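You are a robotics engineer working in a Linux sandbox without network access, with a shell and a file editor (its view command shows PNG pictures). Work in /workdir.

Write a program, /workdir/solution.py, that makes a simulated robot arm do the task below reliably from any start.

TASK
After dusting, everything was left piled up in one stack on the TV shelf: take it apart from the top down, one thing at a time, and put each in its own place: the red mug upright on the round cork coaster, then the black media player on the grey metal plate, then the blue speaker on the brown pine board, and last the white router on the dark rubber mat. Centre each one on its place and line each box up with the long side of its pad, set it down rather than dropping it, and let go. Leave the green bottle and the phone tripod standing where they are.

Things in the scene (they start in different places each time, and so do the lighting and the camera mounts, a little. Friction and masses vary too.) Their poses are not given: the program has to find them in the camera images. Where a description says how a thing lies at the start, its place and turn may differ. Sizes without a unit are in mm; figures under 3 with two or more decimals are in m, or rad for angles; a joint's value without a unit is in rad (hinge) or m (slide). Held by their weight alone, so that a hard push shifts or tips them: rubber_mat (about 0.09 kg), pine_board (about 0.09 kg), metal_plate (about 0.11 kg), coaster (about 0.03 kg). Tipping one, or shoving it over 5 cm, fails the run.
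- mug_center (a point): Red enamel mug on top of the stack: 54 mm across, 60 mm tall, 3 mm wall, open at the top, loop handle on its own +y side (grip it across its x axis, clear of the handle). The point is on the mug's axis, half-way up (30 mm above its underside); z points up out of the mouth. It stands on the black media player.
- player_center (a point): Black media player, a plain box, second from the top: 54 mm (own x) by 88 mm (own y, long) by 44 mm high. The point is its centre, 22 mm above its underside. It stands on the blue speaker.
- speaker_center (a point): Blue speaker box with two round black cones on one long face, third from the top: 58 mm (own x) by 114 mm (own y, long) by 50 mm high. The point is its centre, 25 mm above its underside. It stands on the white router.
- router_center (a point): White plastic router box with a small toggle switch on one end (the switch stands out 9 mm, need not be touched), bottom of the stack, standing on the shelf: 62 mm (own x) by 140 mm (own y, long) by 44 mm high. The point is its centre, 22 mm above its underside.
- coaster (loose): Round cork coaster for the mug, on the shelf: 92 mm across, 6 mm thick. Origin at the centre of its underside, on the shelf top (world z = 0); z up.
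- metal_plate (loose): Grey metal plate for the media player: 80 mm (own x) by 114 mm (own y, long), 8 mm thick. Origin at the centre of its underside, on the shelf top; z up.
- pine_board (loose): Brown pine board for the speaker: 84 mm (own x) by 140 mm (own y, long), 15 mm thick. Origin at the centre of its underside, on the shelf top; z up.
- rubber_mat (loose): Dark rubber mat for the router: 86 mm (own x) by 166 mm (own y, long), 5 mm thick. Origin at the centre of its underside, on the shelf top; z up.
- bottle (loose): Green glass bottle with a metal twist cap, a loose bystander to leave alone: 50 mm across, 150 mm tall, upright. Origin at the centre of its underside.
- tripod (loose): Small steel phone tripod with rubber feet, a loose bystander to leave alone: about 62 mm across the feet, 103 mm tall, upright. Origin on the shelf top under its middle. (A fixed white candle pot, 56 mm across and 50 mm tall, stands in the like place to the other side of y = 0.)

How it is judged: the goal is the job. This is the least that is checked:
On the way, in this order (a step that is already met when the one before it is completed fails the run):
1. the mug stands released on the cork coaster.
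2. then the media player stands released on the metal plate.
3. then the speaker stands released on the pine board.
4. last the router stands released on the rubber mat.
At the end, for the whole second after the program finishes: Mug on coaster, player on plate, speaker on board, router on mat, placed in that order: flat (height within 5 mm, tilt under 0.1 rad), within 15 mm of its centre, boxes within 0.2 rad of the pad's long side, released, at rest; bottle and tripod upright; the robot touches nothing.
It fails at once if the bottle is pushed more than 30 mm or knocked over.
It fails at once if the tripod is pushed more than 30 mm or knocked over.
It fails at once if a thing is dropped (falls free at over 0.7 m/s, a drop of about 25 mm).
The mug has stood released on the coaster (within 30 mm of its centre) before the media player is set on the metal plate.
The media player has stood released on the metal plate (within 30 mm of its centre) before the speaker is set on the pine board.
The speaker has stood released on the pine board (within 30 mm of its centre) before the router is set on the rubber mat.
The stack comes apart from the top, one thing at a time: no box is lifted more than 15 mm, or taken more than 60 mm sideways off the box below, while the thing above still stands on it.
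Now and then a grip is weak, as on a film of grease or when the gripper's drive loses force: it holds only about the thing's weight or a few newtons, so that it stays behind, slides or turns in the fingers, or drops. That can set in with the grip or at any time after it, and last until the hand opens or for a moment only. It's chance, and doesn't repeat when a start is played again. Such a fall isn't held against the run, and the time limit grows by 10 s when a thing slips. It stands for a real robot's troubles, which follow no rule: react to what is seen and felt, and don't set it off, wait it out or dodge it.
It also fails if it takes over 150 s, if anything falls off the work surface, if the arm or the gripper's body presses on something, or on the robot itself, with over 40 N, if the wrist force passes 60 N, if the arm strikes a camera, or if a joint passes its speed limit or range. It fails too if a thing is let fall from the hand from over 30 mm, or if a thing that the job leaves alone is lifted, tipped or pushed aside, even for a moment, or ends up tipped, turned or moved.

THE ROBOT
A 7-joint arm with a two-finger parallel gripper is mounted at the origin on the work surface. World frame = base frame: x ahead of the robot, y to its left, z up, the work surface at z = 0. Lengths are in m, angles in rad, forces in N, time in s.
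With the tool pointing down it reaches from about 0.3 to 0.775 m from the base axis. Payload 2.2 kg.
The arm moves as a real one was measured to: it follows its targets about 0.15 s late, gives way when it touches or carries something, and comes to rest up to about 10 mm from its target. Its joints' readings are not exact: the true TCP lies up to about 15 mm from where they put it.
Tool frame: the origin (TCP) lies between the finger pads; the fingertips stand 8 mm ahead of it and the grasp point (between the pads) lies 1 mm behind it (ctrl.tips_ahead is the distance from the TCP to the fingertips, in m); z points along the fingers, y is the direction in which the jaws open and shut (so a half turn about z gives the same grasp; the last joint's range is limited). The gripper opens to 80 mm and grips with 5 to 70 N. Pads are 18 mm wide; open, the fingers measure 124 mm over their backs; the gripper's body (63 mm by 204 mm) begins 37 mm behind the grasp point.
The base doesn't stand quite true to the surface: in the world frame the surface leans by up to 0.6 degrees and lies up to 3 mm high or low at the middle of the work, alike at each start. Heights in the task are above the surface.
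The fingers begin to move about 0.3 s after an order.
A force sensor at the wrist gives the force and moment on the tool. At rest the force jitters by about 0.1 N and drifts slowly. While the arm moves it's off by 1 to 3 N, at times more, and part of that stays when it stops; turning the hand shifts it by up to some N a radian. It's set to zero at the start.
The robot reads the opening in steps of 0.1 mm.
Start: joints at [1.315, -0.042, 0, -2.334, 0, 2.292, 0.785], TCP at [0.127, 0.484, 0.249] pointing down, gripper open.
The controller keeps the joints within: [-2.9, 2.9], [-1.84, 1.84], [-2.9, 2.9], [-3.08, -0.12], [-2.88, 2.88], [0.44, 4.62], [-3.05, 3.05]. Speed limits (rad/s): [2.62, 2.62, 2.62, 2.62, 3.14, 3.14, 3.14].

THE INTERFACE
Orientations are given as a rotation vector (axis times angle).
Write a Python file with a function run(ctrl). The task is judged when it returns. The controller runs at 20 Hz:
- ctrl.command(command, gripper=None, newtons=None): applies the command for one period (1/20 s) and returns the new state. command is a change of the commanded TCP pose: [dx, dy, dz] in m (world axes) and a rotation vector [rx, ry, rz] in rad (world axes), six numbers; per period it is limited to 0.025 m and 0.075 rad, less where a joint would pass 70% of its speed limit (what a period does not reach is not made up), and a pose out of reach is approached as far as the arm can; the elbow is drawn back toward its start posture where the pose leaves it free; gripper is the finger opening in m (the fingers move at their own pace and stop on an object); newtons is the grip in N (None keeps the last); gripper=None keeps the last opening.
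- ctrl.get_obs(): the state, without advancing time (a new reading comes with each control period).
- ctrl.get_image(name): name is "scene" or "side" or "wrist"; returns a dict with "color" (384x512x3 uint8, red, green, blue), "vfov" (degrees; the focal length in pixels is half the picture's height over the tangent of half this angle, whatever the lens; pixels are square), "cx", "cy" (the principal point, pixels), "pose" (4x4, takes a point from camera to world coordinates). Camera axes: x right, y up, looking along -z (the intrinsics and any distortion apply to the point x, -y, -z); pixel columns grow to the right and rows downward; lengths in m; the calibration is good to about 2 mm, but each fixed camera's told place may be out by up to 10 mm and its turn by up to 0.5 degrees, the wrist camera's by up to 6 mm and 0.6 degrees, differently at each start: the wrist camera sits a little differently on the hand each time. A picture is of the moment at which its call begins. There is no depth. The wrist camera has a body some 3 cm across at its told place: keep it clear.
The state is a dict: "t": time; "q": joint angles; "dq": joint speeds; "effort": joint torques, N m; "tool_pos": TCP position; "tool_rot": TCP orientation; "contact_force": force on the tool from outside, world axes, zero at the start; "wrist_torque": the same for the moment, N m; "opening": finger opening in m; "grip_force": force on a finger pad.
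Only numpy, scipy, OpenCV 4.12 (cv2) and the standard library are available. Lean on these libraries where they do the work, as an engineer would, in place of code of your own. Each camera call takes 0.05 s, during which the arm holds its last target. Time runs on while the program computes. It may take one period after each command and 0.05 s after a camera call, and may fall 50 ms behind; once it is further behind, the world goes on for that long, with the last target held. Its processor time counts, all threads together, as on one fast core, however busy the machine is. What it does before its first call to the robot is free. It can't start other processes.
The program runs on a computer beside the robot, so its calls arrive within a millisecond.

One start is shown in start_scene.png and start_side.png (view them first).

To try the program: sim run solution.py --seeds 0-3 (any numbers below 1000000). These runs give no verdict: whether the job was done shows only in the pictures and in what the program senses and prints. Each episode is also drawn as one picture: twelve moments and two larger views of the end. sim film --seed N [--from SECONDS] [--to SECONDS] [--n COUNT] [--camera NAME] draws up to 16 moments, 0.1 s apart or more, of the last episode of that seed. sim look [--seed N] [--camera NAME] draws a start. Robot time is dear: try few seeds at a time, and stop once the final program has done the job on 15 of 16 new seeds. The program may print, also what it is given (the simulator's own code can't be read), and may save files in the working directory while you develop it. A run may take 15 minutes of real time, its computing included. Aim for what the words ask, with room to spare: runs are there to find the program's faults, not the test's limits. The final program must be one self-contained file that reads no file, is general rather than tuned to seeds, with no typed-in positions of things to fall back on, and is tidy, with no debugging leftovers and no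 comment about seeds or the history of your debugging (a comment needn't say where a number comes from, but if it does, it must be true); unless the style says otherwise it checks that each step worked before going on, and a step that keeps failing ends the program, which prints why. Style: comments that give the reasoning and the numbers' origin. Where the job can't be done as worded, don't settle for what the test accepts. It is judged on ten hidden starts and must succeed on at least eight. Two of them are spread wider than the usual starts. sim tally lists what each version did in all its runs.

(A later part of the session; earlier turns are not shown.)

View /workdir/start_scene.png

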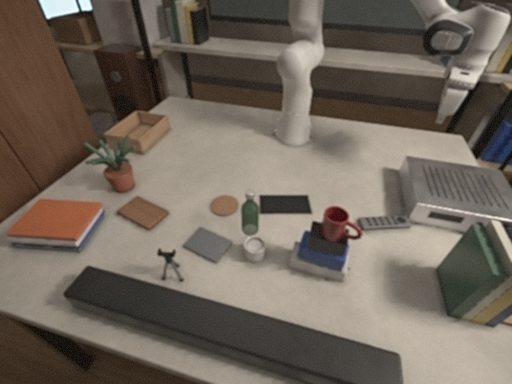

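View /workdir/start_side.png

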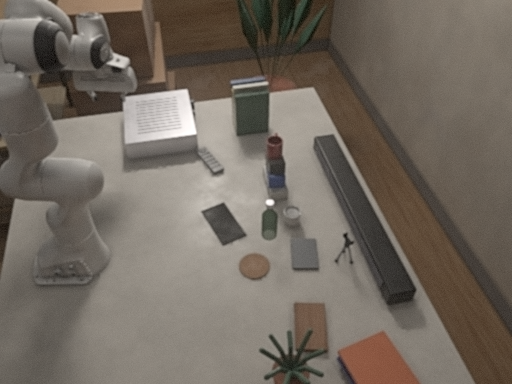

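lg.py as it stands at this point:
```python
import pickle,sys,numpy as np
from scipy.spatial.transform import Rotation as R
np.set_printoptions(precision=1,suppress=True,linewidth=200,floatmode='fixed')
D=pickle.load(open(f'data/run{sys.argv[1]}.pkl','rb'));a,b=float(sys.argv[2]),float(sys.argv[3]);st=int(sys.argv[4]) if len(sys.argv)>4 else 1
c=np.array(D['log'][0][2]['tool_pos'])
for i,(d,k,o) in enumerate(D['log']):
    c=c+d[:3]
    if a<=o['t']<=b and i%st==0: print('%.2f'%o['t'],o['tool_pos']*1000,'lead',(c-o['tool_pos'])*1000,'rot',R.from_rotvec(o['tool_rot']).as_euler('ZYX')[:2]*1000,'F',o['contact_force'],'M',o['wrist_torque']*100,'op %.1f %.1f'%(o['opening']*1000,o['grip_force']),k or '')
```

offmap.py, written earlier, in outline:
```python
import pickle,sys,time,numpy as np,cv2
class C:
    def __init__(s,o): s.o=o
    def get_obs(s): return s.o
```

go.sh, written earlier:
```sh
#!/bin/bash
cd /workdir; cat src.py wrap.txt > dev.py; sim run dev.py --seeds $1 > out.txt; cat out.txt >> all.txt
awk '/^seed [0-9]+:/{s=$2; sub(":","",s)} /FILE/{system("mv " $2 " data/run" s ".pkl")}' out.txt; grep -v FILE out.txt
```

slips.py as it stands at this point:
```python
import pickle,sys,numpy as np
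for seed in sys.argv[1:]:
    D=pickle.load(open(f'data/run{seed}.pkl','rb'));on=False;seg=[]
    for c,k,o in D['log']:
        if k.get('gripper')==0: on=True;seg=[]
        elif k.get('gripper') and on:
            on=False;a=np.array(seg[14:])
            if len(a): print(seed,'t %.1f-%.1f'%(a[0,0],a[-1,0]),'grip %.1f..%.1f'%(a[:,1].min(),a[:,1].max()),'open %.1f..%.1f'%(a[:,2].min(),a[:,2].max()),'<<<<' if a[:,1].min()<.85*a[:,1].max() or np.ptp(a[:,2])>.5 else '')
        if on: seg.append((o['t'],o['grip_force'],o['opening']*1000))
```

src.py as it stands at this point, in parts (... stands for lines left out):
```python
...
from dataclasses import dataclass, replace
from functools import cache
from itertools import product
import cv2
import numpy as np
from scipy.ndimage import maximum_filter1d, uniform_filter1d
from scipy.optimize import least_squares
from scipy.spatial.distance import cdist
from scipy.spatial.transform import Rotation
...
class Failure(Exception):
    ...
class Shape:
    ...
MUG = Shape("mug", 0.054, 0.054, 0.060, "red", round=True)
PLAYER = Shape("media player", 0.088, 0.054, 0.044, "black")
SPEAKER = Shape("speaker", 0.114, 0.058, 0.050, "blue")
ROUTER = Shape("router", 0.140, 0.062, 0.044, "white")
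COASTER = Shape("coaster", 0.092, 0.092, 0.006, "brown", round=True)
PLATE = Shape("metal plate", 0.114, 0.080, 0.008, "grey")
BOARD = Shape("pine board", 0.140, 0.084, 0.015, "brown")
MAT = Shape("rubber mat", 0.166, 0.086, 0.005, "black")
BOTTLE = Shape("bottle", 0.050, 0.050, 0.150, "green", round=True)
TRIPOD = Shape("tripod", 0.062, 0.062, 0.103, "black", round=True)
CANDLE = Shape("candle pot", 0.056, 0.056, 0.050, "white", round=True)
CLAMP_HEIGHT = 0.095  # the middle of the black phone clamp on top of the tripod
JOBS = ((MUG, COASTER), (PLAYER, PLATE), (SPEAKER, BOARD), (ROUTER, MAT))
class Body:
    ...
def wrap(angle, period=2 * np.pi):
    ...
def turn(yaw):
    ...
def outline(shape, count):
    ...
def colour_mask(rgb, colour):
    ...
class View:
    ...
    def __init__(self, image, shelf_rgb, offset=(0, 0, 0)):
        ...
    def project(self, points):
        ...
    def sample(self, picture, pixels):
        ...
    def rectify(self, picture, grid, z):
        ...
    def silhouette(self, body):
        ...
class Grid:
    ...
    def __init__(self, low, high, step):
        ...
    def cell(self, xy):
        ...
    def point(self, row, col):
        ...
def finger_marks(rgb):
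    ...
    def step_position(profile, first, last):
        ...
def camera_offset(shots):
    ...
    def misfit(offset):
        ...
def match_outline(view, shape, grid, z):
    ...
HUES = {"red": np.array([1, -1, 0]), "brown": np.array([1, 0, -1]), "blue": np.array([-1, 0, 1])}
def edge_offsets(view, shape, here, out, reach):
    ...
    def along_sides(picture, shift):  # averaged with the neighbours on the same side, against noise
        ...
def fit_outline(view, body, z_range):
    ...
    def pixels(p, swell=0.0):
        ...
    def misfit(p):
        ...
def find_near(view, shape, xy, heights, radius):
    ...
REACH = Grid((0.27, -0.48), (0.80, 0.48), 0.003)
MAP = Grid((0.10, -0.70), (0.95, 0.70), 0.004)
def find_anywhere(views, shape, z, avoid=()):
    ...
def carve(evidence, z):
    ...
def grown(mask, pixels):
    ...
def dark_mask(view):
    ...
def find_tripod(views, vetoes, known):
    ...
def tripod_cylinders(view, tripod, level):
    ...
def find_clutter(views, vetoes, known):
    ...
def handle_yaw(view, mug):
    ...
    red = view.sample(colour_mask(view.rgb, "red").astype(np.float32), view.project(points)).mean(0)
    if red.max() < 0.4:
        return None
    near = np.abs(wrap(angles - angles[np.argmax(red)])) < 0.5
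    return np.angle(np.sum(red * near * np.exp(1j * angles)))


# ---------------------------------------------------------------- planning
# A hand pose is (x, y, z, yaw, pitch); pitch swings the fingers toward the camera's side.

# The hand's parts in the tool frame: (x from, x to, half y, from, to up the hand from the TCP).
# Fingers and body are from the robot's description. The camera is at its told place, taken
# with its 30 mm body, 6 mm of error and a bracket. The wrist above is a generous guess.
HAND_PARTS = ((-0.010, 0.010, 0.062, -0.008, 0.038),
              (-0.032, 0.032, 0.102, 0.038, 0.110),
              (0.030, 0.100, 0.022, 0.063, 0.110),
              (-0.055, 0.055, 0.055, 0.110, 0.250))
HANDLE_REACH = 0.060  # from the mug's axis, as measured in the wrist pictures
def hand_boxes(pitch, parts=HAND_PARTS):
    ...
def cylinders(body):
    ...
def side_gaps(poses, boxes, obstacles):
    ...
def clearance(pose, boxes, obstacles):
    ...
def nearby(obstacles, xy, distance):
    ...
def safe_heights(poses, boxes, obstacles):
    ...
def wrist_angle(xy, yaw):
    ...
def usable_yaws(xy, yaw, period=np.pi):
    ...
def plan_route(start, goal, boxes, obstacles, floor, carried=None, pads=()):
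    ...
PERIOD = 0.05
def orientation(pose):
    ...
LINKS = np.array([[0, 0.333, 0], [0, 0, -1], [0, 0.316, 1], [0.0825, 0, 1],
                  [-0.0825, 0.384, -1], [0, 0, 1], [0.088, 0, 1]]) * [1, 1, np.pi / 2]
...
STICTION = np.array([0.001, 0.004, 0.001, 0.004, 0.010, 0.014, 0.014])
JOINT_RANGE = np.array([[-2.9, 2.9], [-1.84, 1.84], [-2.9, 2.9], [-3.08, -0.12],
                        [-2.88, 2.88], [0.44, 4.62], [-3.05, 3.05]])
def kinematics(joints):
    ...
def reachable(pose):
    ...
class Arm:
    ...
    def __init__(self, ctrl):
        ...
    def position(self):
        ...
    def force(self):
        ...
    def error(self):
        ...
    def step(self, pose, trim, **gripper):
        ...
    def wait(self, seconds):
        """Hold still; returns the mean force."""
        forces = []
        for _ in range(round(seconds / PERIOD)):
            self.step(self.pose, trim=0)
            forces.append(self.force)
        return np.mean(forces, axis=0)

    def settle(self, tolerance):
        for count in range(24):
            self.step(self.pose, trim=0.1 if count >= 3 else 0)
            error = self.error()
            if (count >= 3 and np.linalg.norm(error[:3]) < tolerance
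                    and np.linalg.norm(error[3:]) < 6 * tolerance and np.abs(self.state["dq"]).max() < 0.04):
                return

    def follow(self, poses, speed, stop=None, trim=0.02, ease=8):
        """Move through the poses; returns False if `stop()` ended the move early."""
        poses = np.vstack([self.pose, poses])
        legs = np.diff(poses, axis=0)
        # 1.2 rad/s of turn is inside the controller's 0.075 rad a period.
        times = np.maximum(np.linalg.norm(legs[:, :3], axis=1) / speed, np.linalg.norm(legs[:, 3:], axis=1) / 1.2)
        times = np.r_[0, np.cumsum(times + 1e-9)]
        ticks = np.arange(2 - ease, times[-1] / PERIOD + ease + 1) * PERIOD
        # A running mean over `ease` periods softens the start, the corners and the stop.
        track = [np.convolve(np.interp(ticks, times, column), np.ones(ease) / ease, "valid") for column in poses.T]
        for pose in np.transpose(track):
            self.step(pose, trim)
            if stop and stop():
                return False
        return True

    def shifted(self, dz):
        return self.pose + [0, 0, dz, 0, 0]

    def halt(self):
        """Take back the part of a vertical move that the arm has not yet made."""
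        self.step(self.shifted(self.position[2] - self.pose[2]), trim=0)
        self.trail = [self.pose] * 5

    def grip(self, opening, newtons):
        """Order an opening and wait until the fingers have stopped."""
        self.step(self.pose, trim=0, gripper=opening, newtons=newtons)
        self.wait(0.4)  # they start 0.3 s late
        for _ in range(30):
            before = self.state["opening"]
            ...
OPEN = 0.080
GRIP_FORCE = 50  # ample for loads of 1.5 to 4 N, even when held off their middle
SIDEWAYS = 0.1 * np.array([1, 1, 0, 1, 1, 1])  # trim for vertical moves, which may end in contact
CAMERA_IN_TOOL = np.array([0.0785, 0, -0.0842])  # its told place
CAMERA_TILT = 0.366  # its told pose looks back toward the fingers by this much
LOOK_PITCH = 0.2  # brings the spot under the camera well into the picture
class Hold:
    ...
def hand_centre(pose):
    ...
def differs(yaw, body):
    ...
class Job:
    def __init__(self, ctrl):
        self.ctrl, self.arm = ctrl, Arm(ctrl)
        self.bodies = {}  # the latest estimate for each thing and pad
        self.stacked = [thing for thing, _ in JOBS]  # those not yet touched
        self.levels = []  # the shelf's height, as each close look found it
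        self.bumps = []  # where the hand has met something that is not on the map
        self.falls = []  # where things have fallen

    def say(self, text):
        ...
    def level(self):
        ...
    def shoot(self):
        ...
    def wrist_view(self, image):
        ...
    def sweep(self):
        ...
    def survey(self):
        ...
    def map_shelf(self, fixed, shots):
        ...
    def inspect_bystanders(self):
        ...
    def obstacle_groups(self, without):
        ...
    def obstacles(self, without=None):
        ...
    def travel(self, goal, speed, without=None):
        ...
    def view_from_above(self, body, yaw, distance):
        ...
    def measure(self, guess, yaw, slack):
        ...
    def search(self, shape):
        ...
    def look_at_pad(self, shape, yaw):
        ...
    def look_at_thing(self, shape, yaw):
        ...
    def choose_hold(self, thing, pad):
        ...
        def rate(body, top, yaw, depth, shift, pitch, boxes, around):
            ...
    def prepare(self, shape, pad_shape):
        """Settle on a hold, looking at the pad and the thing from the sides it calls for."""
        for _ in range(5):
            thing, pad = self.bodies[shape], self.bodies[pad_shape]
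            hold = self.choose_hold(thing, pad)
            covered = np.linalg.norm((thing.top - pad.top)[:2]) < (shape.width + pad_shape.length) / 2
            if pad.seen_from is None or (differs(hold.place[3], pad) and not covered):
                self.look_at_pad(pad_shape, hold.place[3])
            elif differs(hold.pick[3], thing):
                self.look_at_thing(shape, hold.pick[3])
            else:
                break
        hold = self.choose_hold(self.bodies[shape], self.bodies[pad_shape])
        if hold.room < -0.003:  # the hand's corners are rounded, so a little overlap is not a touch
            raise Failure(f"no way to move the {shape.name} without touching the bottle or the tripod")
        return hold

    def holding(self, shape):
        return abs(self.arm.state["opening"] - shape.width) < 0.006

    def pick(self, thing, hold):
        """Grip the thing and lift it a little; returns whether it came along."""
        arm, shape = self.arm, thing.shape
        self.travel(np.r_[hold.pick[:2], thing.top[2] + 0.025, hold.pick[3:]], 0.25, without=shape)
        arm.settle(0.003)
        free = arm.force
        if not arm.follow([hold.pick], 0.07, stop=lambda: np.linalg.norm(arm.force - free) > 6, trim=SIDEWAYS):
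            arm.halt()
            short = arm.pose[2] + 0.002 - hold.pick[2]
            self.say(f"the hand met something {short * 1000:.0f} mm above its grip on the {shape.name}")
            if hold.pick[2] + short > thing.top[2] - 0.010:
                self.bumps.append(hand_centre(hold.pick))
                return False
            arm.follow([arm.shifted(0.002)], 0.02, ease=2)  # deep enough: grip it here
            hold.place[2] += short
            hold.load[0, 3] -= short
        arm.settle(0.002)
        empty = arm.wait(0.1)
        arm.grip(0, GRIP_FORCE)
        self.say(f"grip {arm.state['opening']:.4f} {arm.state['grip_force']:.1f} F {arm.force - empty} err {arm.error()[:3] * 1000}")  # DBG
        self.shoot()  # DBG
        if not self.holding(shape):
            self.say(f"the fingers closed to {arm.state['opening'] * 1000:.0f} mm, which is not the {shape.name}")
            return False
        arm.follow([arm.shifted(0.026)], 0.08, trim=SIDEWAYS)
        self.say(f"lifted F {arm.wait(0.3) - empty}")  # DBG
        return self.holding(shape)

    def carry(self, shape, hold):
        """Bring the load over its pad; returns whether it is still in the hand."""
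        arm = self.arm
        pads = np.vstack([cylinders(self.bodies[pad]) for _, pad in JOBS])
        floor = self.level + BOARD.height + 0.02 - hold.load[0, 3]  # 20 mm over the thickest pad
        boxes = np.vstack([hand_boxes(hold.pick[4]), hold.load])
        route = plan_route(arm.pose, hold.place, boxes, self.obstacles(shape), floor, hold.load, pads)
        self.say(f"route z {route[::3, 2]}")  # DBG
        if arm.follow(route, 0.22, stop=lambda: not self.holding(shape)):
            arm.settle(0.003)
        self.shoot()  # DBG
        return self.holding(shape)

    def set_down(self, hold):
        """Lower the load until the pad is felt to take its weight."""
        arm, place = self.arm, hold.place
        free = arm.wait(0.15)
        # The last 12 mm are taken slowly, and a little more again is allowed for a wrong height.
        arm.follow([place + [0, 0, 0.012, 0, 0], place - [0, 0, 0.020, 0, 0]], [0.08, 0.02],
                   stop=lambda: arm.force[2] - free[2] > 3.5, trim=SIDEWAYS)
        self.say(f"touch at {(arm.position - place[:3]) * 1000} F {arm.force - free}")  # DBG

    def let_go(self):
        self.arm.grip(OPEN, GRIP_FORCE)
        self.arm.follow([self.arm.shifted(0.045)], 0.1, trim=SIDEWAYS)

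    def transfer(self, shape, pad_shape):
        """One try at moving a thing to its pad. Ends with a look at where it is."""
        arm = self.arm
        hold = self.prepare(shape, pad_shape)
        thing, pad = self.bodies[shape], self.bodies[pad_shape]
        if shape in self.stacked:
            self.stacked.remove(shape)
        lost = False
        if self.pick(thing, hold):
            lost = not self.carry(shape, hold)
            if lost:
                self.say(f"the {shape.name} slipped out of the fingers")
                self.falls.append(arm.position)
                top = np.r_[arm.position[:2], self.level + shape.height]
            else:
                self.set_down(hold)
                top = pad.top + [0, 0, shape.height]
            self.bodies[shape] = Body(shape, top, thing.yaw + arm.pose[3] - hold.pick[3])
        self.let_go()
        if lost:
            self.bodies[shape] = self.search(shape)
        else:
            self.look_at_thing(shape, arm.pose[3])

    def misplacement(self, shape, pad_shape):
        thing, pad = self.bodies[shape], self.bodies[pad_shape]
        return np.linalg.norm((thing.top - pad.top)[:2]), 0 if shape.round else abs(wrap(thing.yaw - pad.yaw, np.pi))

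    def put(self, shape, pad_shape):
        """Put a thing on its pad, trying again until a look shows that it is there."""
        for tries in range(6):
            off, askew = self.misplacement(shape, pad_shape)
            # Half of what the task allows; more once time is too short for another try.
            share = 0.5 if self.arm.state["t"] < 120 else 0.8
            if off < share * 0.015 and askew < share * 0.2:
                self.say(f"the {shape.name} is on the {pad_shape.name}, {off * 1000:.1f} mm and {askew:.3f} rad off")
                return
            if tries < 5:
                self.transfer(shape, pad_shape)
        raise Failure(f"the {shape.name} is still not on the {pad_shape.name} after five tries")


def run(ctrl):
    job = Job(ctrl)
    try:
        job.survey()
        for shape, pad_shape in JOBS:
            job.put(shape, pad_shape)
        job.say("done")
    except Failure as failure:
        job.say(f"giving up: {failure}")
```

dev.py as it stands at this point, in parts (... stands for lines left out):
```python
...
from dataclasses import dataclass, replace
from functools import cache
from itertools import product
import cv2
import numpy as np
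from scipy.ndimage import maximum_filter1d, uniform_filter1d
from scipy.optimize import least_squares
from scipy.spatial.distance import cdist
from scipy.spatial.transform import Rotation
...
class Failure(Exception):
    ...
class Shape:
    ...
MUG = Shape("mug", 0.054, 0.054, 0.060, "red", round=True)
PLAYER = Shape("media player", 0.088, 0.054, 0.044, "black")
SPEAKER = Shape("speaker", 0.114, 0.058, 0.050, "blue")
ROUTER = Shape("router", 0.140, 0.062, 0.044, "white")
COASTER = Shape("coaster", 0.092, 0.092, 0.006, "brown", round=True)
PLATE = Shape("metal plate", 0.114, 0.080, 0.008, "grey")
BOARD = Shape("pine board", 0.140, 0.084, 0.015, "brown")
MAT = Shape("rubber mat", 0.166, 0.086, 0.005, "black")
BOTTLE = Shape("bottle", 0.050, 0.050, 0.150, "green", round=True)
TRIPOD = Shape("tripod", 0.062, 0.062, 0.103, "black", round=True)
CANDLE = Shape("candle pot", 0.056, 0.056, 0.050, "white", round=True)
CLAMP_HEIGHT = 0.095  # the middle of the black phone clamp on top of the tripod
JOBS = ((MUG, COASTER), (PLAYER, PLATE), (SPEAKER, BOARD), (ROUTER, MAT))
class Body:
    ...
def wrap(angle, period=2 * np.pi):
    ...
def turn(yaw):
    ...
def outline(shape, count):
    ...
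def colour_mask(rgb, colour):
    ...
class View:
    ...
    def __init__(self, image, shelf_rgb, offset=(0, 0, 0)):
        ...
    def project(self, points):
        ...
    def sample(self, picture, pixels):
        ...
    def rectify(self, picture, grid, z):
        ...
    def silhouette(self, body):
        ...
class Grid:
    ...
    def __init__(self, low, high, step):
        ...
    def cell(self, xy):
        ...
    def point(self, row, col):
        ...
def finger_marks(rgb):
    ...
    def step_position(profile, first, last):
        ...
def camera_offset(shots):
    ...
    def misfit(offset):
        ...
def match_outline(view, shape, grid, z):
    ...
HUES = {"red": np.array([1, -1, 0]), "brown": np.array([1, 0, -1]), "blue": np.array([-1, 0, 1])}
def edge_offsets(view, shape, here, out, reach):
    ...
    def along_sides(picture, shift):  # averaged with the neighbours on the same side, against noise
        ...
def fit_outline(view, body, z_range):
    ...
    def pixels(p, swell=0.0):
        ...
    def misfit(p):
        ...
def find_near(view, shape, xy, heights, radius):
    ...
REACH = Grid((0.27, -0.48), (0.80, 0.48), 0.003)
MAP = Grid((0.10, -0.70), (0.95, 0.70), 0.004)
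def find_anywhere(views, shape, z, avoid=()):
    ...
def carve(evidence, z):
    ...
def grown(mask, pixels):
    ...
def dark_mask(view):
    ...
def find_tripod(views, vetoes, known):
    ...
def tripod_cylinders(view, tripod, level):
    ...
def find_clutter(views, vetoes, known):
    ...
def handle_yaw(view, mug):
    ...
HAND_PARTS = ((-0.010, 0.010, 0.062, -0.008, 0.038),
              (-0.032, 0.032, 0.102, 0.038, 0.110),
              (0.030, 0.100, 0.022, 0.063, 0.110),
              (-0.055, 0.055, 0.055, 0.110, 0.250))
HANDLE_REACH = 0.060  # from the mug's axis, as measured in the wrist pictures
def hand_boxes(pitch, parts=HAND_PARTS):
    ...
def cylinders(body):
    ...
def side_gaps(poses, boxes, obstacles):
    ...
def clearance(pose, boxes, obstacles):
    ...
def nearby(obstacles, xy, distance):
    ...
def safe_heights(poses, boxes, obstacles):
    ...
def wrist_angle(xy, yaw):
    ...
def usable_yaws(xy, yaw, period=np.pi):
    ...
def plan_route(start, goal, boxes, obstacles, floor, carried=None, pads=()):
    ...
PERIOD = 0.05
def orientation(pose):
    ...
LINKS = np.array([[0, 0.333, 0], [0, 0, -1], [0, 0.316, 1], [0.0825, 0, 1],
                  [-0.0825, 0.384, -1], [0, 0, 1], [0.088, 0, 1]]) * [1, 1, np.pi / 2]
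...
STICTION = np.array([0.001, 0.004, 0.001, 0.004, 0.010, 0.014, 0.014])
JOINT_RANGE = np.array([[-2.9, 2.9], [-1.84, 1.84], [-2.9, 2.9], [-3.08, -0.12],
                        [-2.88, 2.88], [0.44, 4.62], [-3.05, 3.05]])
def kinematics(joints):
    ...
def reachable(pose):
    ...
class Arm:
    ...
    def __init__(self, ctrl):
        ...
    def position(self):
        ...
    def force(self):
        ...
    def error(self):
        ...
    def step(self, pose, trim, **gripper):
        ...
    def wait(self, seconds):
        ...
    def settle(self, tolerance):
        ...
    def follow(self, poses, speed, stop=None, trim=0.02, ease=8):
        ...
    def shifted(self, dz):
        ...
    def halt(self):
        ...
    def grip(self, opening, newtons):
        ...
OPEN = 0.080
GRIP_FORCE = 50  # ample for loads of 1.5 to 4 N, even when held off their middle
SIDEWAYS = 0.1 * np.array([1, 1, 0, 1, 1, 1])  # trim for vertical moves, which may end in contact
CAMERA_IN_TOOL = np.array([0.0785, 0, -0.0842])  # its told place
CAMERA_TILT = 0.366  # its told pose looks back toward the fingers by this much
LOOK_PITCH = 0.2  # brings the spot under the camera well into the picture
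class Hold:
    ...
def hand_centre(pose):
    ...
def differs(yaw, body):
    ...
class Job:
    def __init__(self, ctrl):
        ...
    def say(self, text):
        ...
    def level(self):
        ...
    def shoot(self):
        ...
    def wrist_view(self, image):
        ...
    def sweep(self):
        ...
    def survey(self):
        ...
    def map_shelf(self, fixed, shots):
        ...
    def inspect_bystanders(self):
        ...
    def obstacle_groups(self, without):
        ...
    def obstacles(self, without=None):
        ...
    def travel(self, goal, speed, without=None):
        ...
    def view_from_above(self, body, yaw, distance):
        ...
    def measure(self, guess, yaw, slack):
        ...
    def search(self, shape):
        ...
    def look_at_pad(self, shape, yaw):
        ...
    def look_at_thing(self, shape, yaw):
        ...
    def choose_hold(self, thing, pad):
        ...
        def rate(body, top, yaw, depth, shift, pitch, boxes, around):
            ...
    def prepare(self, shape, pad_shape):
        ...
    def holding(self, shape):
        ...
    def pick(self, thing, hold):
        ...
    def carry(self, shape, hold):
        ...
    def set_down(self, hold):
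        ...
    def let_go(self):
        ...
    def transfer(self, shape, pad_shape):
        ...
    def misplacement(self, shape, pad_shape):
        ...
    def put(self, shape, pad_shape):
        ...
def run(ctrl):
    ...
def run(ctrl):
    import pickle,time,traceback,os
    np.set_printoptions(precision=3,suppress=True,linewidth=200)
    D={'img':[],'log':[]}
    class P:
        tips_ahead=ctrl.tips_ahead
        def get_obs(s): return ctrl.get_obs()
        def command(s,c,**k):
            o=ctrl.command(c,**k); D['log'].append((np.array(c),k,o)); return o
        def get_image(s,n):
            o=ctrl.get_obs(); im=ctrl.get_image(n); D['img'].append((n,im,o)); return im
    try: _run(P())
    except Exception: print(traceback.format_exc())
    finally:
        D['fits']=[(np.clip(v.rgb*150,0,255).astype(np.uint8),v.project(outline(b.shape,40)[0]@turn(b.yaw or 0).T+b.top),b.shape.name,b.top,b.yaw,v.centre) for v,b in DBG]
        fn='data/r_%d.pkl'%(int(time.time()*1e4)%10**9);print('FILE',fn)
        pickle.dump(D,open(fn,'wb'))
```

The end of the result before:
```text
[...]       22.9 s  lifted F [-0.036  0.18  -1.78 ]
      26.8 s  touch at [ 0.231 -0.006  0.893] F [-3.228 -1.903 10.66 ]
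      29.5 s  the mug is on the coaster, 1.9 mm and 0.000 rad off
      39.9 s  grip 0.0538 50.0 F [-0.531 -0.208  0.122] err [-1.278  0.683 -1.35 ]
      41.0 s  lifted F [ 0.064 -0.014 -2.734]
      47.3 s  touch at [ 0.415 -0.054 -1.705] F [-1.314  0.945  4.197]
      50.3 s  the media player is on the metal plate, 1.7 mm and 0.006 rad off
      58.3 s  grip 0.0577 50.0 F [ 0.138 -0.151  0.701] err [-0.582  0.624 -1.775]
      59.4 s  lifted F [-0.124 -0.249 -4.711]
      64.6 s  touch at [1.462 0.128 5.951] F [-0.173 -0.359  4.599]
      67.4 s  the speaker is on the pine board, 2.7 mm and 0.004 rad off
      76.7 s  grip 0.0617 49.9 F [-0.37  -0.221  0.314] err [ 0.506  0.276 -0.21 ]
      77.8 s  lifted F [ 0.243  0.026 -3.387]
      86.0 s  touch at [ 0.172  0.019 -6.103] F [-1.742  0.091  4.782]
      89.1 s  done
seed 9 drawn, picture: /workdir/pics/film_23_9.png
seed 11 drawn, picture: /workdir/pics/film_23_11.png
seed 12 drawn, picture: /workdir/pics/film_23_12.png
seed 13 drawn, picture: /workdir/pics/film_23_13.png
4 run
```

```bash
cd /workdir; python3 slips.py 9 11 12 13 | grep '<<'; python3 lg.py 10 22.4 28.1 | awk '{print $1,$(NF-1),$NF}' | uniq -f2 | head -30 | tr '\n' ';'; echo; python3 lg.py 10 44.5 53 3 | cut -c1-30,70-; cat > inhand.py <<'E'
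import pickle,sys,cv2,numpy as np
T=[]
for seed in sys.argv[1:]:
    D=pickle.load(open(f'data/run{seed}.pkl','rb'))
    for n,im,o in D['img']:
        if o['opening']<.075:
            I=cv2.resize(im['color'][...,::-1],None,fx=.375,fy=.375,interpolation=cv2.INTER_AREA);cv2.putText(I,'%s %.1f'%(seed,o['t']),(3,12),0,.4,(0,255,0));T.append(I)
while len(T)%8:T.append(0*T[0])
cv2.imwrite('m.png',np.vstack([np.hstack(T[i:i+8]) for i in range(0,len(T),8)]))
E
python3 inhand.py 3 5 7 8 9 11 12 13 10
```

View /workdir/m.png

```text
22.43 59.8 0.0;22.48 54.8 0.2;22.53 52.4 49.7;26.88 52.4 39.2;26.93 52.4 35.1;26.98 52.4 34.6;27.08 52.4 34.5;28.03 52.4 34.6;28.08 'newtons': 50};
44.62 [ 690.7 -196.5  117.9] l.8] F [-0.4 -0.1  1.0] M [-0.0  7.7 -1.2] op 53.8 49.8 
44.83 [ 690.7 -196.5  118.0] l.8] F [-0.2 -0.2  0.4] M [-0.4  5.2  1.0] op 53.8 49.8 
44.98 [ 691.3 -196.8  118.7] l.1] F [ 0.2  0.1 -3.7] M [-3.5  1.7 -1.2] op 53.8 49.8 
45.12 [ 695.1 -198.1  124.5] l.8] F [ 0.9 -0.2 -2.7] M [-4.8 -5.0 -0.7] op 53.8 49.8 
45.27 [ 697.4 -199.1  131.7] l.0] F [ 1.0 -0.8 -2.9] M [-5.4 -9.8 -0.0] op 53.8 49.8 
45.42 [ 695.5 -198.9  136.6] l.2] F [ 0.5 -0.3 -2.3] M [-3.5 -3.5 -0.6] op 53.8 49.8 
45.58 [ 694.5 -198.2  137.9] l.9] F [ 0.8 -0.5 -2.2] M [-5.4 -8.8 -1.4] op 53.8 49.8 
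45.73 [ 694.5 -198.0  137.8] l.8] F [ 0.3 -0.5 -2.7] M [-5.4 -6.0  0.1] op 53.8 49.8 
45.88 [ 694.5 -198.0  137.8] l.5] F [ 0.2 -0.7 -2.9] M [-7.6 -7.0 -0.1] op 53.8 49.8 
46.02 [ 694.8 -195.2  139.0] l -1.4] F [ 0.8 -1.0 -2.0] M [-15.3 -14.7  -1.0] op 53.8 49.8 
46.17 [ 689.7 -182.2  140.0] l  3.2] F [ 1.2 -1.8 -3.3] M [-18.5 -12.1  -0.4] op 53.8 49.8 
46.33 [ 679.4 -156.7  141.2] l  6.8] F [ 1.5 -2.9 -2.4] M [-13.9 -14.4  -0.7] op 53.8 49.8 
46.48 [ 664.8 -124.2  143.6] l  6.2] F [ 1.3  0.2 -1.7] M [ -2.9 -13.8  -0.8] op 53.8 49.8 
46.62 [648.0 -93.8 144.7] lead.3] F [ 0.4 -0.8 -2.7] M [ -3.4 -10.5  -1.1] op 53.8 49.8 
46.77 [631.7 -66.8 139.3] lead.8] F [ 1.9 -1.1 -0.5] M [-1.9 -8.9 -0.4] op 53.8 49.8 
46.92 [617.4 -43.0 123.4] lead.2] F [ 2.5 -0.9 -1.8] M [ -1.3 -28.5  -1.6] op 53.8 49.8 
47.08 [601.8 -21.7 100.1] lead.2] F [ 0.4 -2.0 -3.4] M [-1.6 -6.3 -0.6] op 53.8 49.8 
47.23 [592.0  -0.4  78.6] lead.2] F [-0.7  0.7 -2.6] M [-7.2 -8.7 -0.9] op 53.8 49.8 
47.38 [585.0  24.4  62.0] lead F [ 0.6 -0.4 -3.4] M [ -5.8 -11.5  -0.3] op 53.8 49.8 
47.52 [579.6  53.8  55.4] lead F [ 0.3 -0.8 -2.8] M [-5.7 -5.5 -0.1] op 53.8 50.0 
47.67 [576.6  86.3  55.4] lead F [-0.2 -0.3 -1.9] M [ -0.8 -11.7   0.1] op 53.8 50.0 
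47.83 [570.3 118.6  55.0] lead F [ 0.5  0.4 -3.5] M [-0.4 -9.2 -0.4] op 53.8 50.0 
47.98 [562.8 150.1  55.1] lead F [ 0.0 -1.6 -2.1] M [ 0.2 -9.7  0.1] op 53.8 50.0 
48.12 [553.8 181.0  55.3] lead F [ 0.9 -1.0 -2.5] M [-0.4 -7.6  0.1] op 53.8 50.0 
48.27 [546.1 211.8  57.4] lead F [ 1.5 -0.7 -3.2] M [-1.4 -3.7  0.4] op 53.8 50.0 
48.42 [542.8 243.0  61.5] lead F [ 0.1  0.6 -3.2] M [-0.7 -3.3 -0.2] op 53.8 50.0 
48.58 [543.0 272.7  70.2] lead F [ 0.5  0.3 -3.0] M [ 0.4 -0.7  2.5] op 53.8 50.0 
48.73 [547.6 300.4  87.4] lead F [ 0.6 -0.8 -4.4] M [ 1.0 -6.0  1.5] op 53.8 50.0 
48.88 [550.7 324.5 107.4] lead F [ 1.8 -0.2 -2.0] M [-0.9 -6.0  0.5] op 53.8 50.0 
49.02 [551.5 345.5 129.5] lead F [ 2.2  1.0 -2.1] M [ 6.8 -4.9 -0.8] op 53.8 50.0 
49.17 [551.2 358.9 144.4] lead[ 0.4  0.1 -1.0] M [ 9.0 -2.7  0.2] op 53.8 50.0 
49.33 [550.5 362.6 148.4] lead F [ 0.4  0.0 -2.0] M [ 6.2 -4.5  0.8] op 53.8 50.0 
49.48 [550.6 361.1 148.1] lead F [ 0.9 -0.2 -2.7] M [-0.2 -7.1 -1.6] op 53.8 50.0 
49.62 [549.5 360.9 147.5] lead F [ 0.9 -1.0 -2.1] M [-2.1 -7.5 -0.9] op 53.8 50.0 
49.77 [546.7 363.6 145.6] lead[ 0.2 -0.6 -2.2] M [ 2.8 -5.3 -1.0] op 53.8 50.0 
49.92 [545.4 365.7 144.9] lead[ 0.3 -0.3 -2.4] M [-0.3 -5.7 -0.4] op 53.8 50.0 
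50.08 [546.4 367.6 146.3] lead[ 0.6 -0.1 -2.6] M [ 0.2 -9.1  1.4] op 53.8 50.0 
50.23 [547.4 369.1 147.3] lead[ 0.5 -0.1 -2.9] M [-0.1 -9.0  0.6] op 53.8 50.0 
50.38 [548.1 370.1 147.4] lead[ 0.3 -0.4 -2.7] M [ 1.5 -8.6  1.2] op 53.8 50.0 
50.58 [548.7 370.9 147.2] lead[ 0.3  0.0 -2.7] M [ 0.3 -7.4  0.0] op 53.8 50.0 
50.73 [548.8 371.1 147.2] lead[ 0.3 -0.3 -2.6] M [ 0.0 -6.8  1.3] op 53.8 50.0 
50.88 [549.5 371.5 147.4] lead F [ 0.5 -0.1 -2.3] M [ 1.1 -7.2  0.8] op 53.8 50.0 
51.02 [549.4 371.1 143.6] lead.5] F [ 0.1 -1.0 -1.5] M [ 1.4 -8.7 -0.4] op 53.8 50.0 
51.17 [548.1 369.7 131.3] lead.1] F [ 0.8 -0.9 -2.5] M [ 0.9 -8.9  0.6] op 53.8 50.0 
51.33 [548.0 369.3 115.9] lead F [-0.1 -0.2 -2.1] M [ 3.6 -8.9  0.9] op 53.8 50.0 
51.48 [548.6 369.7 103.6] lead F [ 0.7 -0.2 -2.5] M [ 2.4 -8.9  0.1] op 53.8 50.0 
51.62 [548.9 370.2  92.7] lead F [ 0.2 -0.2 -2.3] M [ 2.9 -8.4 -0.4] op 53.8 50.0 
51.77 [548.8 370.6  81.3] lead F [-0.0 -0.9 -2.7] M [ 2.1 -6.3  0.0] op 53.8 50.0 
51.92 [549.1 371.0  70.4] lead F [-0.2 -1.2 -2.7] M [-0.0 -3.8  0.5] op 53.8 50.0 
52.08 [550.2 371.8  60.8] lead F [ 0.7 -0.4 -3.2] M [ 1.9 -7.3 -0.1] op 53.8 50.0 
52.23 [550.2 372.0  50.3] lead F [ 1.3 -0.6 -2.5] M [-0.9 -5.8 -0.9] op 53.8 50.0 
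52.38 [550.1 372.3  42.3] lead F [ 0.6 -0.3 -2.8] M [ 0.9 -5.7  0.2] op 53.8 50.0 
52.52 [550.3 372.7  38.7] lead F [ 0.4 -0.2 -3.1] M [ 1.1 -6.3  0.4] op 53.8 50.0 
52.67 [550.1 372.6  36.8] lead F [ 0.8  0.2 -2.6] M [ 0.5 -7.4 -0.0] op 53.8 50.0 
52.83 [549.6 372.1  34.1] lead F [ 0.5 -0.4 -2.5] M [ 1.3 -6.6 -0.6] op 53.8 50.0 
52.98 [549.9 372.3  33.2] lead F [-0.2 -1.0  1.1] M [5.3 7.9 3.3] op 53.8 50.0
```

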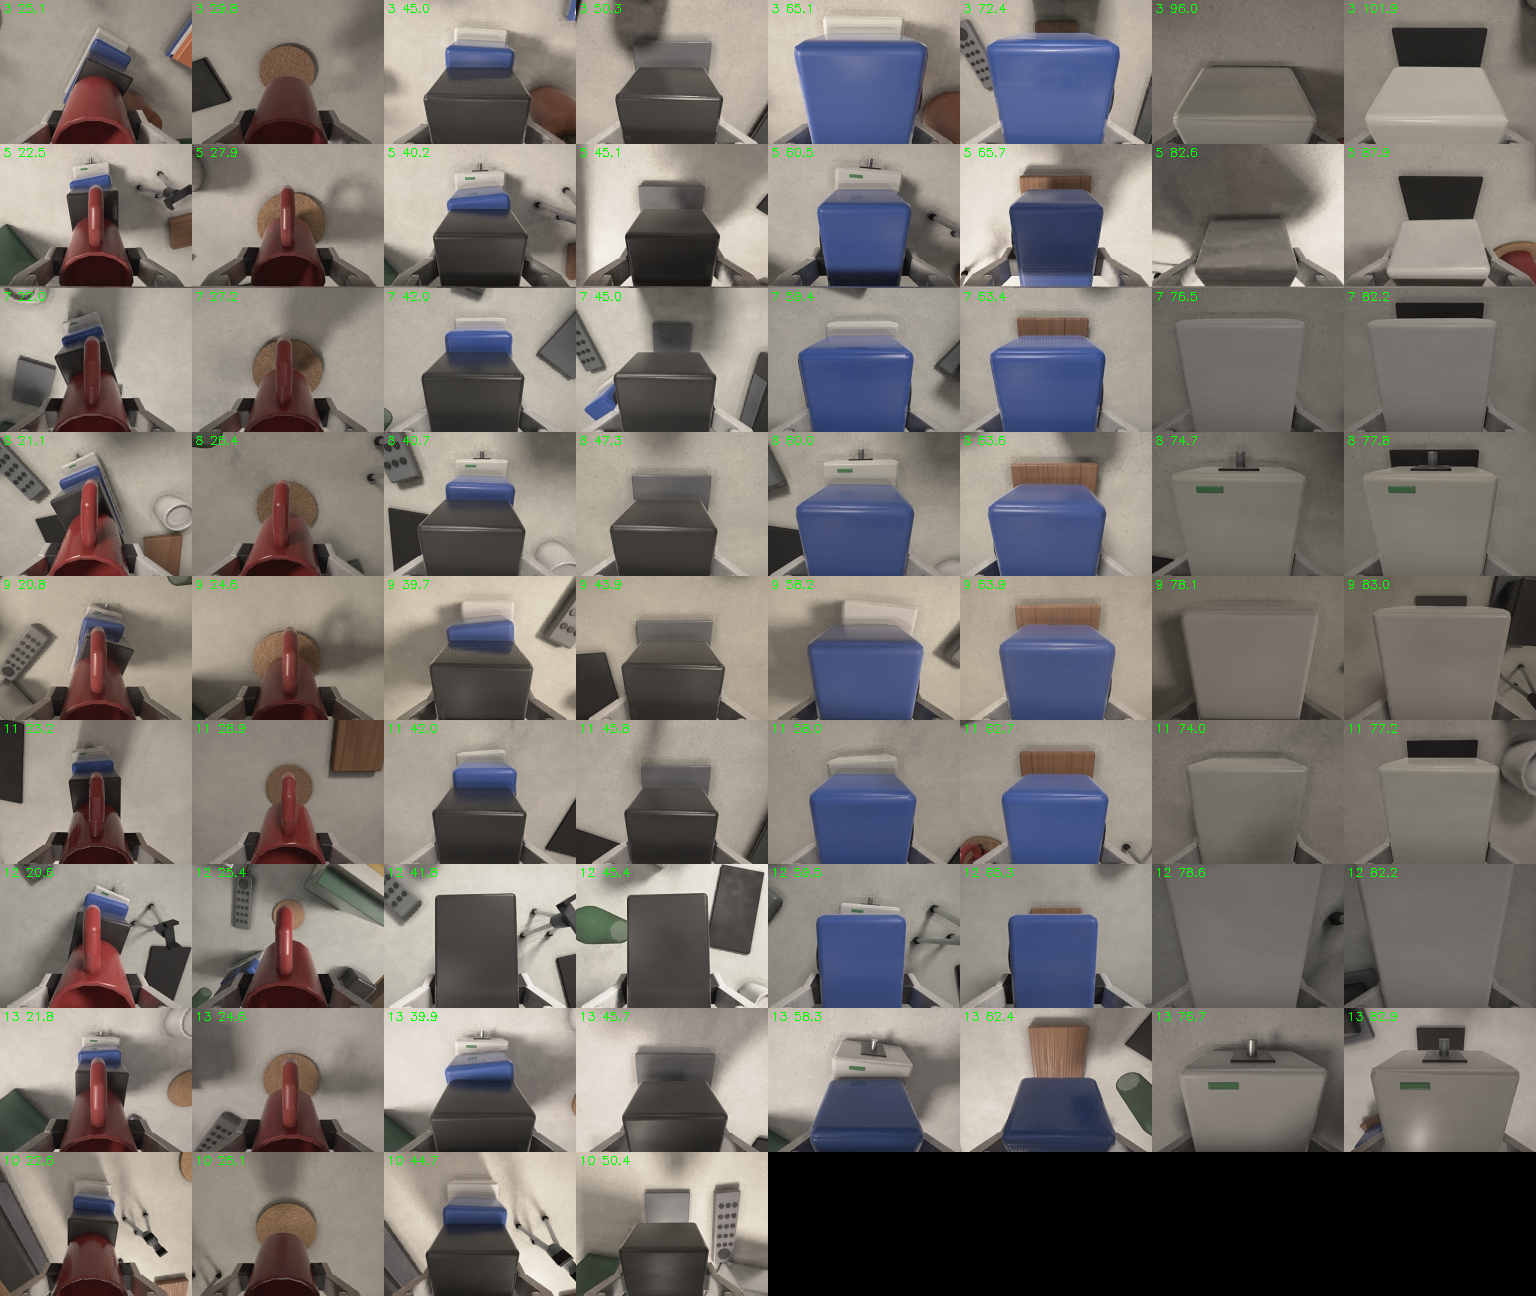

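```bash
cd /workdir; python3 - <<'E'
s=open('src.py').read()
def rep(a,b):
    global s
    assert s.count(a)==1,a
    s=s.replace(a,b)
def between(a,b,new):
    global s
    i=s.index(a);j=s.index(b,i) if b else len(s);s=s[:i]+new+s[j:]
rep('''# ---------------------------------------------------------------- planning
''','''def has_shifted(before, after, body):
    """Whether a gripped body has slid or turned between two wrist pictures.

    The camera rides on the hand, so a firm grip keeps the body's edges still in the
    picture, whatever the light does. A slide of 3 mm moves them by about 6 pixels.
    """
    points, normals = (a @ turn(body.yaw).T for a in outline(body.shape, 200))
    here = before.project(points + body.top)
    out = before.project(points + body.top + 0.001 * normals) - here
    out /= np.linalg.norm(out, axis=1, keepdims=True)
    shown = np.all((here > 10) & (here < np.array(before.clear.shape[::-1]) - 10), axis=1)
    line = here[shown, None] + np.arange(-40, 41)[:, None] * out[shown, None]
    edges = []
    for view in (before, after):
        tone = uniform_filter1d(np.sqrt(view.sample(view.rgb, line)), 5, axis=0)
        inside = np.all((line > 2) & (line < np.array(view.clear.shape[::-1]) - 3), axis=2)
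        edges.append(np.linalg.norm(tone[:, 2:] - tone[:, :-2], axis=2) * inside[:, 1:-1])
    shifts = np.arange(-24, 25)
    agreement = [(edges[0][:, 24:-24] * np.roll(edges[1], -k, axis=1)[:, 24:-24]).sum(1) for k in shifts]
    moved = np.abs(shifts[np.argmax(agreement, axis=0)]) > 4
    return moved.mean()  # DBG
    return moved.size > 0 and moved.mean() > 0.6


# ---------------------------------------------------------------- planning
''')
open('src.py','w').write(s)
E
cat > shf.py <<'E'
import sys
from offmap import *
for seed in sys.argv[1:]:
    D,j,V=load(seed);I=D['img'][2:];ks=[k for k,i in enumerate(I) if i[2]['opening']<.075];r=[]
    for a,b in zip(ks[::2],ks[1::2]):
        f=[f for f in D['fits'] if np.linalg.norm(f[5]-V[a-1].centre)<1e-4][0];sh={s.name:s for s,_ in JOBS}[f[2]]
        body=Body(sh,f[3],f[4]);x=has_shifted(V[a],V[b],body)
        # synthetic: zoom the later picture about the nadir as for a 4 mm slide
        v=V[b];n=V[a].project(V[a].centre-[0,0,.1]);z=.06/.064;M=np.c_[np.eye(2)*z,n*(1-z)];v.rgb=cv2.warpAffine(v.rgb,M,(512,384),borderMode=cv2.BORDER_REPLICATE)
        r.append('%s %.2f (%.2f)'%(f[2][-6:],x,has_shifted(V[a],v,body)))
    print(seed,*r,sep='  ')
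E
python3 shf.py 2 3 4 5 6 7 8 9 10 11 12 13
```

```text
2  mug 0.81 (0.83)  player 0.54 (0.43)  peaker 0.53 (0.72)  router 0.44 (0.96)
3  mug 0.01 (0.83)  player 0.18 (0.99)  peaker 0.48 (0.82)  router 1.00 (0.94)
4  mug 0.00 (0.83)  player 0.25 (0.96)  peaker 0.21 (0.86)  router 0.27 (0.94)
5  mug 0.00 (0.95)  player 0.21 (0.82)  peaker 0.24 (0.78)  router 0.78 (0.63)
6  mug 0.54 (0.70)  player 0.21 (0.95)  peaker 0.44 (0.83)  router 1.00 (0.86)
7  mug 0.74 (0.53)  player 0.03 (0.97)  peaker 0.21 (1.00)  router 0.55 (0.97)
8  mug 0.49 (0.67)  player 0.18 (0.97)  peaker 0.08 (0.93)  router 0.52 (0.97)
9  mug 0.59 (0.52)  player 0.04 (1.00)  peaker 0.43 (0.65)  router 0.53 (1.00)
10  mug 0.83 (0.47)  player 0.69 (0.87)
11  mug 0.89 (0.72)  player 0.01 (0.98)  peaker 0.05 (0.97)  router 0.54 (1.00)
12  mug 0.10 (0.74)  player 0.39 (0.58)  peaker 0.05 (0.53)  router 0.10 (1.00)
13  mug 0.66 (0.61)  player 0.52 (0.98)  peaker 0.83 (0.92)  router 0.61 (0.66)
```

```bash
cd /workdir; python3 - <<'E'
s=open('src.py').read()
def rep(a,b):
    global s
    assert s.count(a)==1,a
    s=s.replace(a,b)
def between(a,b,new):
    global s
    i=s.index(a);j=s.index(b,i) if b else len(s);s=s[:i]+new+s[j:]
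between("    shown = np.all((here > 10)","# ---------------------------------------------------------------- planning",'''    line = here[:, None] + np.arange(-20, 21)[:, None] * out[:, None]
    shown = np.all((line > 2) & (line < np.array(before.clear.shape[::-1]) - 3), axis=2)[:, 1:-1]
    if not shown.any():
        return False
    edges = []
    for view in (before, after):
        tone = uniform_filter1d(np.sqrt(view.sample(view.rgb, line)), 5, axis=0)
        edges.append(np.linalg.norm(tone[:, 2:] - tone[:, :-2], axis=2) * shown)
    first, second = edges
    rows = np.nonzero(first.max(1) > 0.08)[0]
    peaks = (second == maximum_filter1d(second, 7, axis=1)) & (second > 0.025)
    still = maximum_filter1d(peaks, 5, axis=1)[rows, first[rows].argmax(1)]
    print("   STILL", len(rows), still.mean())  # DBG
    return len(rows) >= 15 and still.mean() < 0.4


''')
between("    def holding(self","    def misplacement",'''    def holding(self, shape):
        return abs(self.arm.state["opening"] - shape.width) < 0.006

    def grasp(self, thing, hold):
        """Come down on the thing and close on it; returns whether it is between the fingers."""
        arm, shape = self.arm, thing.shape
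        self.travel(np.r_[hold.pick[:2], thing.top[2] + 0.025, hold.pick[3:]], 0.25, without=shape)
        arm.settle(0.003)
        free = arm.force

        def met():  # in free motion the reading strays by 3 N at most
            return np.linalg.norm(arm.force - free) > 5

        if arm.follow([hold.pick], 0.07, stop=met, trim=SIDEWAYS):
            arm.settle(0.002, stop=met)
        if met():
            arm.halt()
            short = arm.pose[2] + 0.002 - hold.pick[2]
            self.say(f"the hand met something {short * 1000:.0f} mm above its grip on the {shape.name}")
            if hold.pick[2] + short > thing.top[2] - 0.010:
                self.bumps.append(hand_centre(hold.pick))
                return False
            arm.follow([arm.shifted(0.002)], 0.02, ease=2)  # deep enough: grip it here
            hold.pick[2] += short
            hold.place[2] += short
            hold.load[0, 3] -= short
        arm.grip(0, GRIP_FORCE)
        self.say(f"grip {arm.state['opening']:.4f} {arm.state['grip_force']:.1f} err {arm.error()[:3] * 1000}")  # DBG
        if not self.holding(shape):
            self.say(f"the fingers closed to {arm.state['opening'] * 1000:.0f} mm, which is not the {shape.name}")
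        return self.holding(shape)

    def lift(self, thing):
        """Lift straight up; returns whether the grip has stayed firm.

        48 mm takes the fingertips clear of a thing that stays behind, so that the
        move that follows cannot drag it off the stack.
        """
        arm = self.arm
        before = self.wrist_view(self.shoot()[0])
        arm.follow([arm.shifted(0.008), arm.shifted(0.048)], [0.03, 0.09], trim=SIDEWAYS)
        arm.wait(0.15)
        after = self.wrist_view(self.shoot()[0])
        return arm.state["grip_force"] > GRIP_FORCE / 3 and not has_shifted(before, after, thing)

    def carry(self, shape, load, goal):
        """Bring the load over a pose; returns whether it is still in the hand."""
        arm = self.arm
        pads = np.vstack([cylinders(self.bodies[pad]) for _, pad in JOBS])
        boxes = np.vstack([hand_boxes(goal[4]), load])
        for gap in (0.02, 0.07, 0.14):  # above the thickest pad; higher only after meeting something
            floor = self.level + BOARD.height + gap - load[0, 3]
            route = plan_route(arm.pose, goal, boxes, self.obstacles(shape), floor, load, pads)
            self.say(f"route z {route[::3, 2]}")  # DBG
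            free = arm.force
            if arm.follow(route, 0.22, stop=lambda: not self.holding(shape) or np.linalg.norm(arm.force - free) > 11):
                arm.settle(0.003)
                return self.holding(shape)
            if not self.holding(shape):
                return False
            self.say(f"the {shape.name} met something on its way")
            arm.halt()
        raise Failure(f"cannot find a free way for the {shape.name}")

    def set_down(self, shape, goal):
        """Lower the load until its weight is felt to go; returns whether it stands at the height expected."""
        arm = self.arm
        free = arm.wait(0.15)

        def pushes(newtons):
            return lambda: arm.force[2] - free[2] > newtons or not self.holding(shape)

        # Heights are good to about 6 mm: the last 12 are taken slowly, and 20 more are allowed.
        arm.follow([goal + [0, 0, 0.012, 0, 0], goal - [0, 0, 0.020, 0, 0]], [0.08, 0.02],
                   stop=pushes(3.5), trim=SIDEWAYS)
        self.say(f"touch at {(arm.position - goal[:3]) * 1000} F {arm.force - free}")  # DBG
        if self.holding(shape) and arm.position[2] - goal[2] > 0.008:
            # It has slid or turned in the fingers. Let go now and it might topple,
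            # so it is pressed flat through the lightest grip.
            self.say(f"the {shape.name} touched down early; seating it")
            arm.halt()
            arm.grip(0, 5)
            arm.follow([goal - [0, 0, 0.004, 0, 0]], 0.02, stop=pushes(18), trim=SIDEWAYS)
            arm.wait(0.2)
            self.say(f"seated at {(arm.position - goal[:3]) * 1000} F {arm.force - free}")  # DBG
        return not self.holding(shape) or arm.position[2] - goal[2] < 0.015

    def deliver(self, thing, hold, insist):
        """Take a gripped thing to its pad, or else back; returns the hand pose it was left at, if known."""
        arm, shape = self.arm, thing.shape
        firm = self.lift(thing)
        if not self.holding(shape):
            self.say(f"the {shape.name} stayed behind")
            return hold.pick
        if not firm and not insist:
            self.say(f"the grip on the {shape.name} is weak; putting it back to grip it anew")
            self.set_down(shape, hold.pick)
            return hold.pick
        for goal in (hold.place, hold.pick):
            if not self.carry(shape, hold.load, goal):
                break
            if self.set_down(shape, goal):
                return goal
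            self.say(f"something keeps the hand from setting the {shape.name} down")
            self.bumps.append(hand_centre(goal))
            arm.grip(0, GRIP_FORCE)
            arm.follow([arm.shifted(0.03)], 0.08, trim=SIDEWAYS)
        else:
            raise Failure(f"cannot set the {shape.name} down")
        self.say(f"the {shape.name} slipped out of the fingers")
        return None

    def transfer(self, shape, pad_shape, insist):
        """One try at moving a thing to its pad. It ends with a look at where the thing is."""
        arm = self.arm
        hold = self.prepare(shape, pad_shape)
        thing = self.bodies[shape]
        if shape in self.stacked:
            self.stacked.remove(shape)
        left_at = self.deliver(thing, hold, insist) if self.grasp(thing, hold) else hold.pick
        yaw = thing.yaw + arm.pose[3] - hold.pick[3]
        if left_at is None:
            self.bodies[shape] = Body(shape, np.r_[arm.position[:2], self.level + shape.height], yaw)
            self.falls.append((shape, arm.position))
        elif left_at is hold.place:
            self.bodies[shape] = Body(shape, self.bodies[pad_shape].top + [0, 0, shape.height], yaw)
        arm.grip(OPEN, GRIP_FORCE)
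        arm.follow([arm.shifted(0.008), arm.shifted(0.045)], [0.04, 0.1], trim=SIDEWAYS)
        if left_at is None:
            self.bodies[shape] = self.search(shape)
            self.bodies[pad_shape].seen_from = None  # the fall may have moved it
        else:
            self.look_at_thing(shape, arm.pose[3])

''')
rep("self.transfer(shape, pad_shape)","self.transfer(shape, pad_shape, insist=tries >= 2)")
rep('''            covered = np.linalg.norm((thing.top - pad.top)[:2]) < (shape.width + pad_shape.length) / 2
            if pad.seen_from is None or (differs(hold.place[3], pad) and not covered):
''','''            under, over = cylinders(pad), cylinders(thing)
            overlap = (under[:, 2, None] + over[:, 2] - cdist(under[:, :2], over[:, :2])).max()
            if differs(hold.place[3], pad) and (shape in self.stacked or overlap < 0.005):
''')
rep('''after five tries")
''','''after five tries")

    def check_after_falls(self):
        """Look again at whatever had been placed close to where a later thing fell."""
        order = [shape for shape, _ in JOBS]
        for index, (shape, pad_shape) in enumerate(JOBS):
            if any(order.index(fallen) > index and np.linalg.norm((spot - self.bodies[shape].top)[:2]) < 0.16
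                   for fallen, spot in self.falls):
                self.look_at_thing(shape, self.bodies[shape].seen_from)
                self.put(shape, pad_shape)
''')
rep('''        job.say("done")''','''        job.check_after_falls()
        job.say("done")''')
rep("self.falls = []  # where things have fallen","self.falls = []  # (thing, place) for each fall")
between("    def settle(self","    def follow",'''    def settle(self, tolerance, stop=None):
        """Trim the error until the arm is at rest near its target, for 1.2 s at most."""
        self.wait(0.15)
        for _ in range(21):
            self.step(self.pose, trim=0.1)
            error = self.error()
            close = np.linalg.norm(error[:3]) < tolerance and np.linalg.norm(error[3:]) < 6 * tolerance
            if (close and np.abs(self.state["dq"]).max() < 0.04) or (stop and stop()):
                return

''')
between("    def halt(self","    def grip(",'''    def halt(self):
        """Take back the part of a move that the arm has not yet made."""
        self.follow([np.r_[self.position, self.pose[3:]]], 0.3, trim=0, ease=1)
        self.trail = [self.pose] * 5

''')
rep('''        if arm.follow([hold.pick], 0.07, stop=met, trim=SIDEWAYS):
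            arm.settle(0.002, stop=met)
''','''        if arm.follow([hold.pick], 0.07, stop=met, trim=SIDEWAYS):
            arm.settle(0.002, stop=met)
''')
open('src.py','w').write(s)
w=open('wrap.txt').read()
w=w.replace("    try: _run(P())","""    J=[];init=Job.__init__
    def hook(s,c): init(s,c);J.append(s)
    Job.__init__=hook
    try: _run(P())""").replace("        D['fits']=","""        j=J[0]
        if hasattr(j,'bystanders'):
            cl=[]
            for c,k,o in D['log']:
                e=Rotation.from_rotvec(o['tool_rot']).as_euler('ZYX');p=np.r_[o['tool_pos'],e[0],-e[1]]
                cl.append((clearance(p,hand_boxes(round(p[4]*50)/50),j.bystanders+[0,0,0,j.level]),o['t']))
            print('least room %.1f mm at %.1f s'%(min(cl)[0]*1000,min(cl)[1]))
        D['fits']=""")
w=w.replace("""            o=ctrl.command(c,**k);""","""            if FAULT: k=FAULT(J[0],k)
            o=ctrl.command(c,**k);""").replace("DBG=[]","DBG=[]\nFAULT=globals().get('FAULT')")
open('wrap.txt','w').write(w)
E
sed -i 's/cat src.py wrap.txt/cat src.py $2 wrap.txt/' go.sh
sed -i "s/r.append('%s %.2f (%.2f)'/r.append('%s %d (%d)'/" shf.py; python3 shf.py 2 3 4 5 7 8 9 10 11 12 13 | awk '/STILL/{printf "%s:%.2f ",$2,$3;next}{print "\n   ",$0}'
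```

```text
28:0.96 28:0.64 88:0.78 88:0.22 40:0.88 40:0.25 47:0.89 47:0.02 
    2  mug 0 (0)  player 0 (1)  peaker 0 (1)  router 0 (1)
82:0.96 82:0.33 84:0.68 84:0.08 99:0.86 99:0.12 0:0.00 0:0.00 
    3  mug 0 (1)  player 0 (1)  peaker 0 (1)  router 0 (0)
109:1.00 109:0.50 101:0.95 101:0.26 87:1.00 87:0.16 37:1.00 37:0.16 
    4  mug 0 (0)  player 0 (1)  peaker 0 (1)  router 0 (1)
102:0.99 102:0.14 90:0.88 90:0.47 70:0.93 70:0.07 34:0.56 34:0.29 
    5  mug 0 (1)  player 0 (0)  peaker 0 (1)  router 0 (1)
85:0.67 85:0.26 86:0.84 86:0.17 69:0.86 69:0.33 28:1.00 28:0.07 
    7  mug 0 (1)  player 0 (1)  peaker 0 (1)  router 0 (1)
77:1.00 77:0.32 90:0.97 90:0.19 78:0.95 78:0.49 38:0.97 38:0.71 
    8  mug 0 (1)  player 0 (1)  peaker 0 (0)  router 0 (0)
68:0.87 68:0.31 75:0.75 75:0.33 43:0.86 43:0.07 45:0.89 45:0.33 
    9  mug 0 (1)  player 0 (1)  peaker 0 (1)  router 0 (1)
53:0.68 53:0.38 44:0.32 44:0.68 
    10  mug 0 (1)  player 1 (0)
87:0.92 87:0.43 84:0.98 84:0.45 62:0.98 62:0.29 32:0.91 32:0.53 
    11  mug 0 (0)  player 0 (0)  peaker 0 (1)  router 0 (0)
89:0.97 89:0.34 137:0.91 137:0.20 109:0.68 109:0.28 38:0.84 38:0.26 
    12  mug 0 (1)  player 0 (1)  peaker 0 (1)  router 0 (1)
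62:0.97 62:0.29 39:0.82 39:0.21 21:0.81 21:0.14 42:0.86 42:0.17 
    13  mug 0 (1)  player 0 (1)  peaker 0 (1)  router 0 (1)
<string>:466: RuntimeWarning: Mean of empty slice.
numpy/_core/_methods.py:144: RuntimeWarning: invalid value encountered in scalar divide
  ret = ret.dtype.type(ret / rcount)
```

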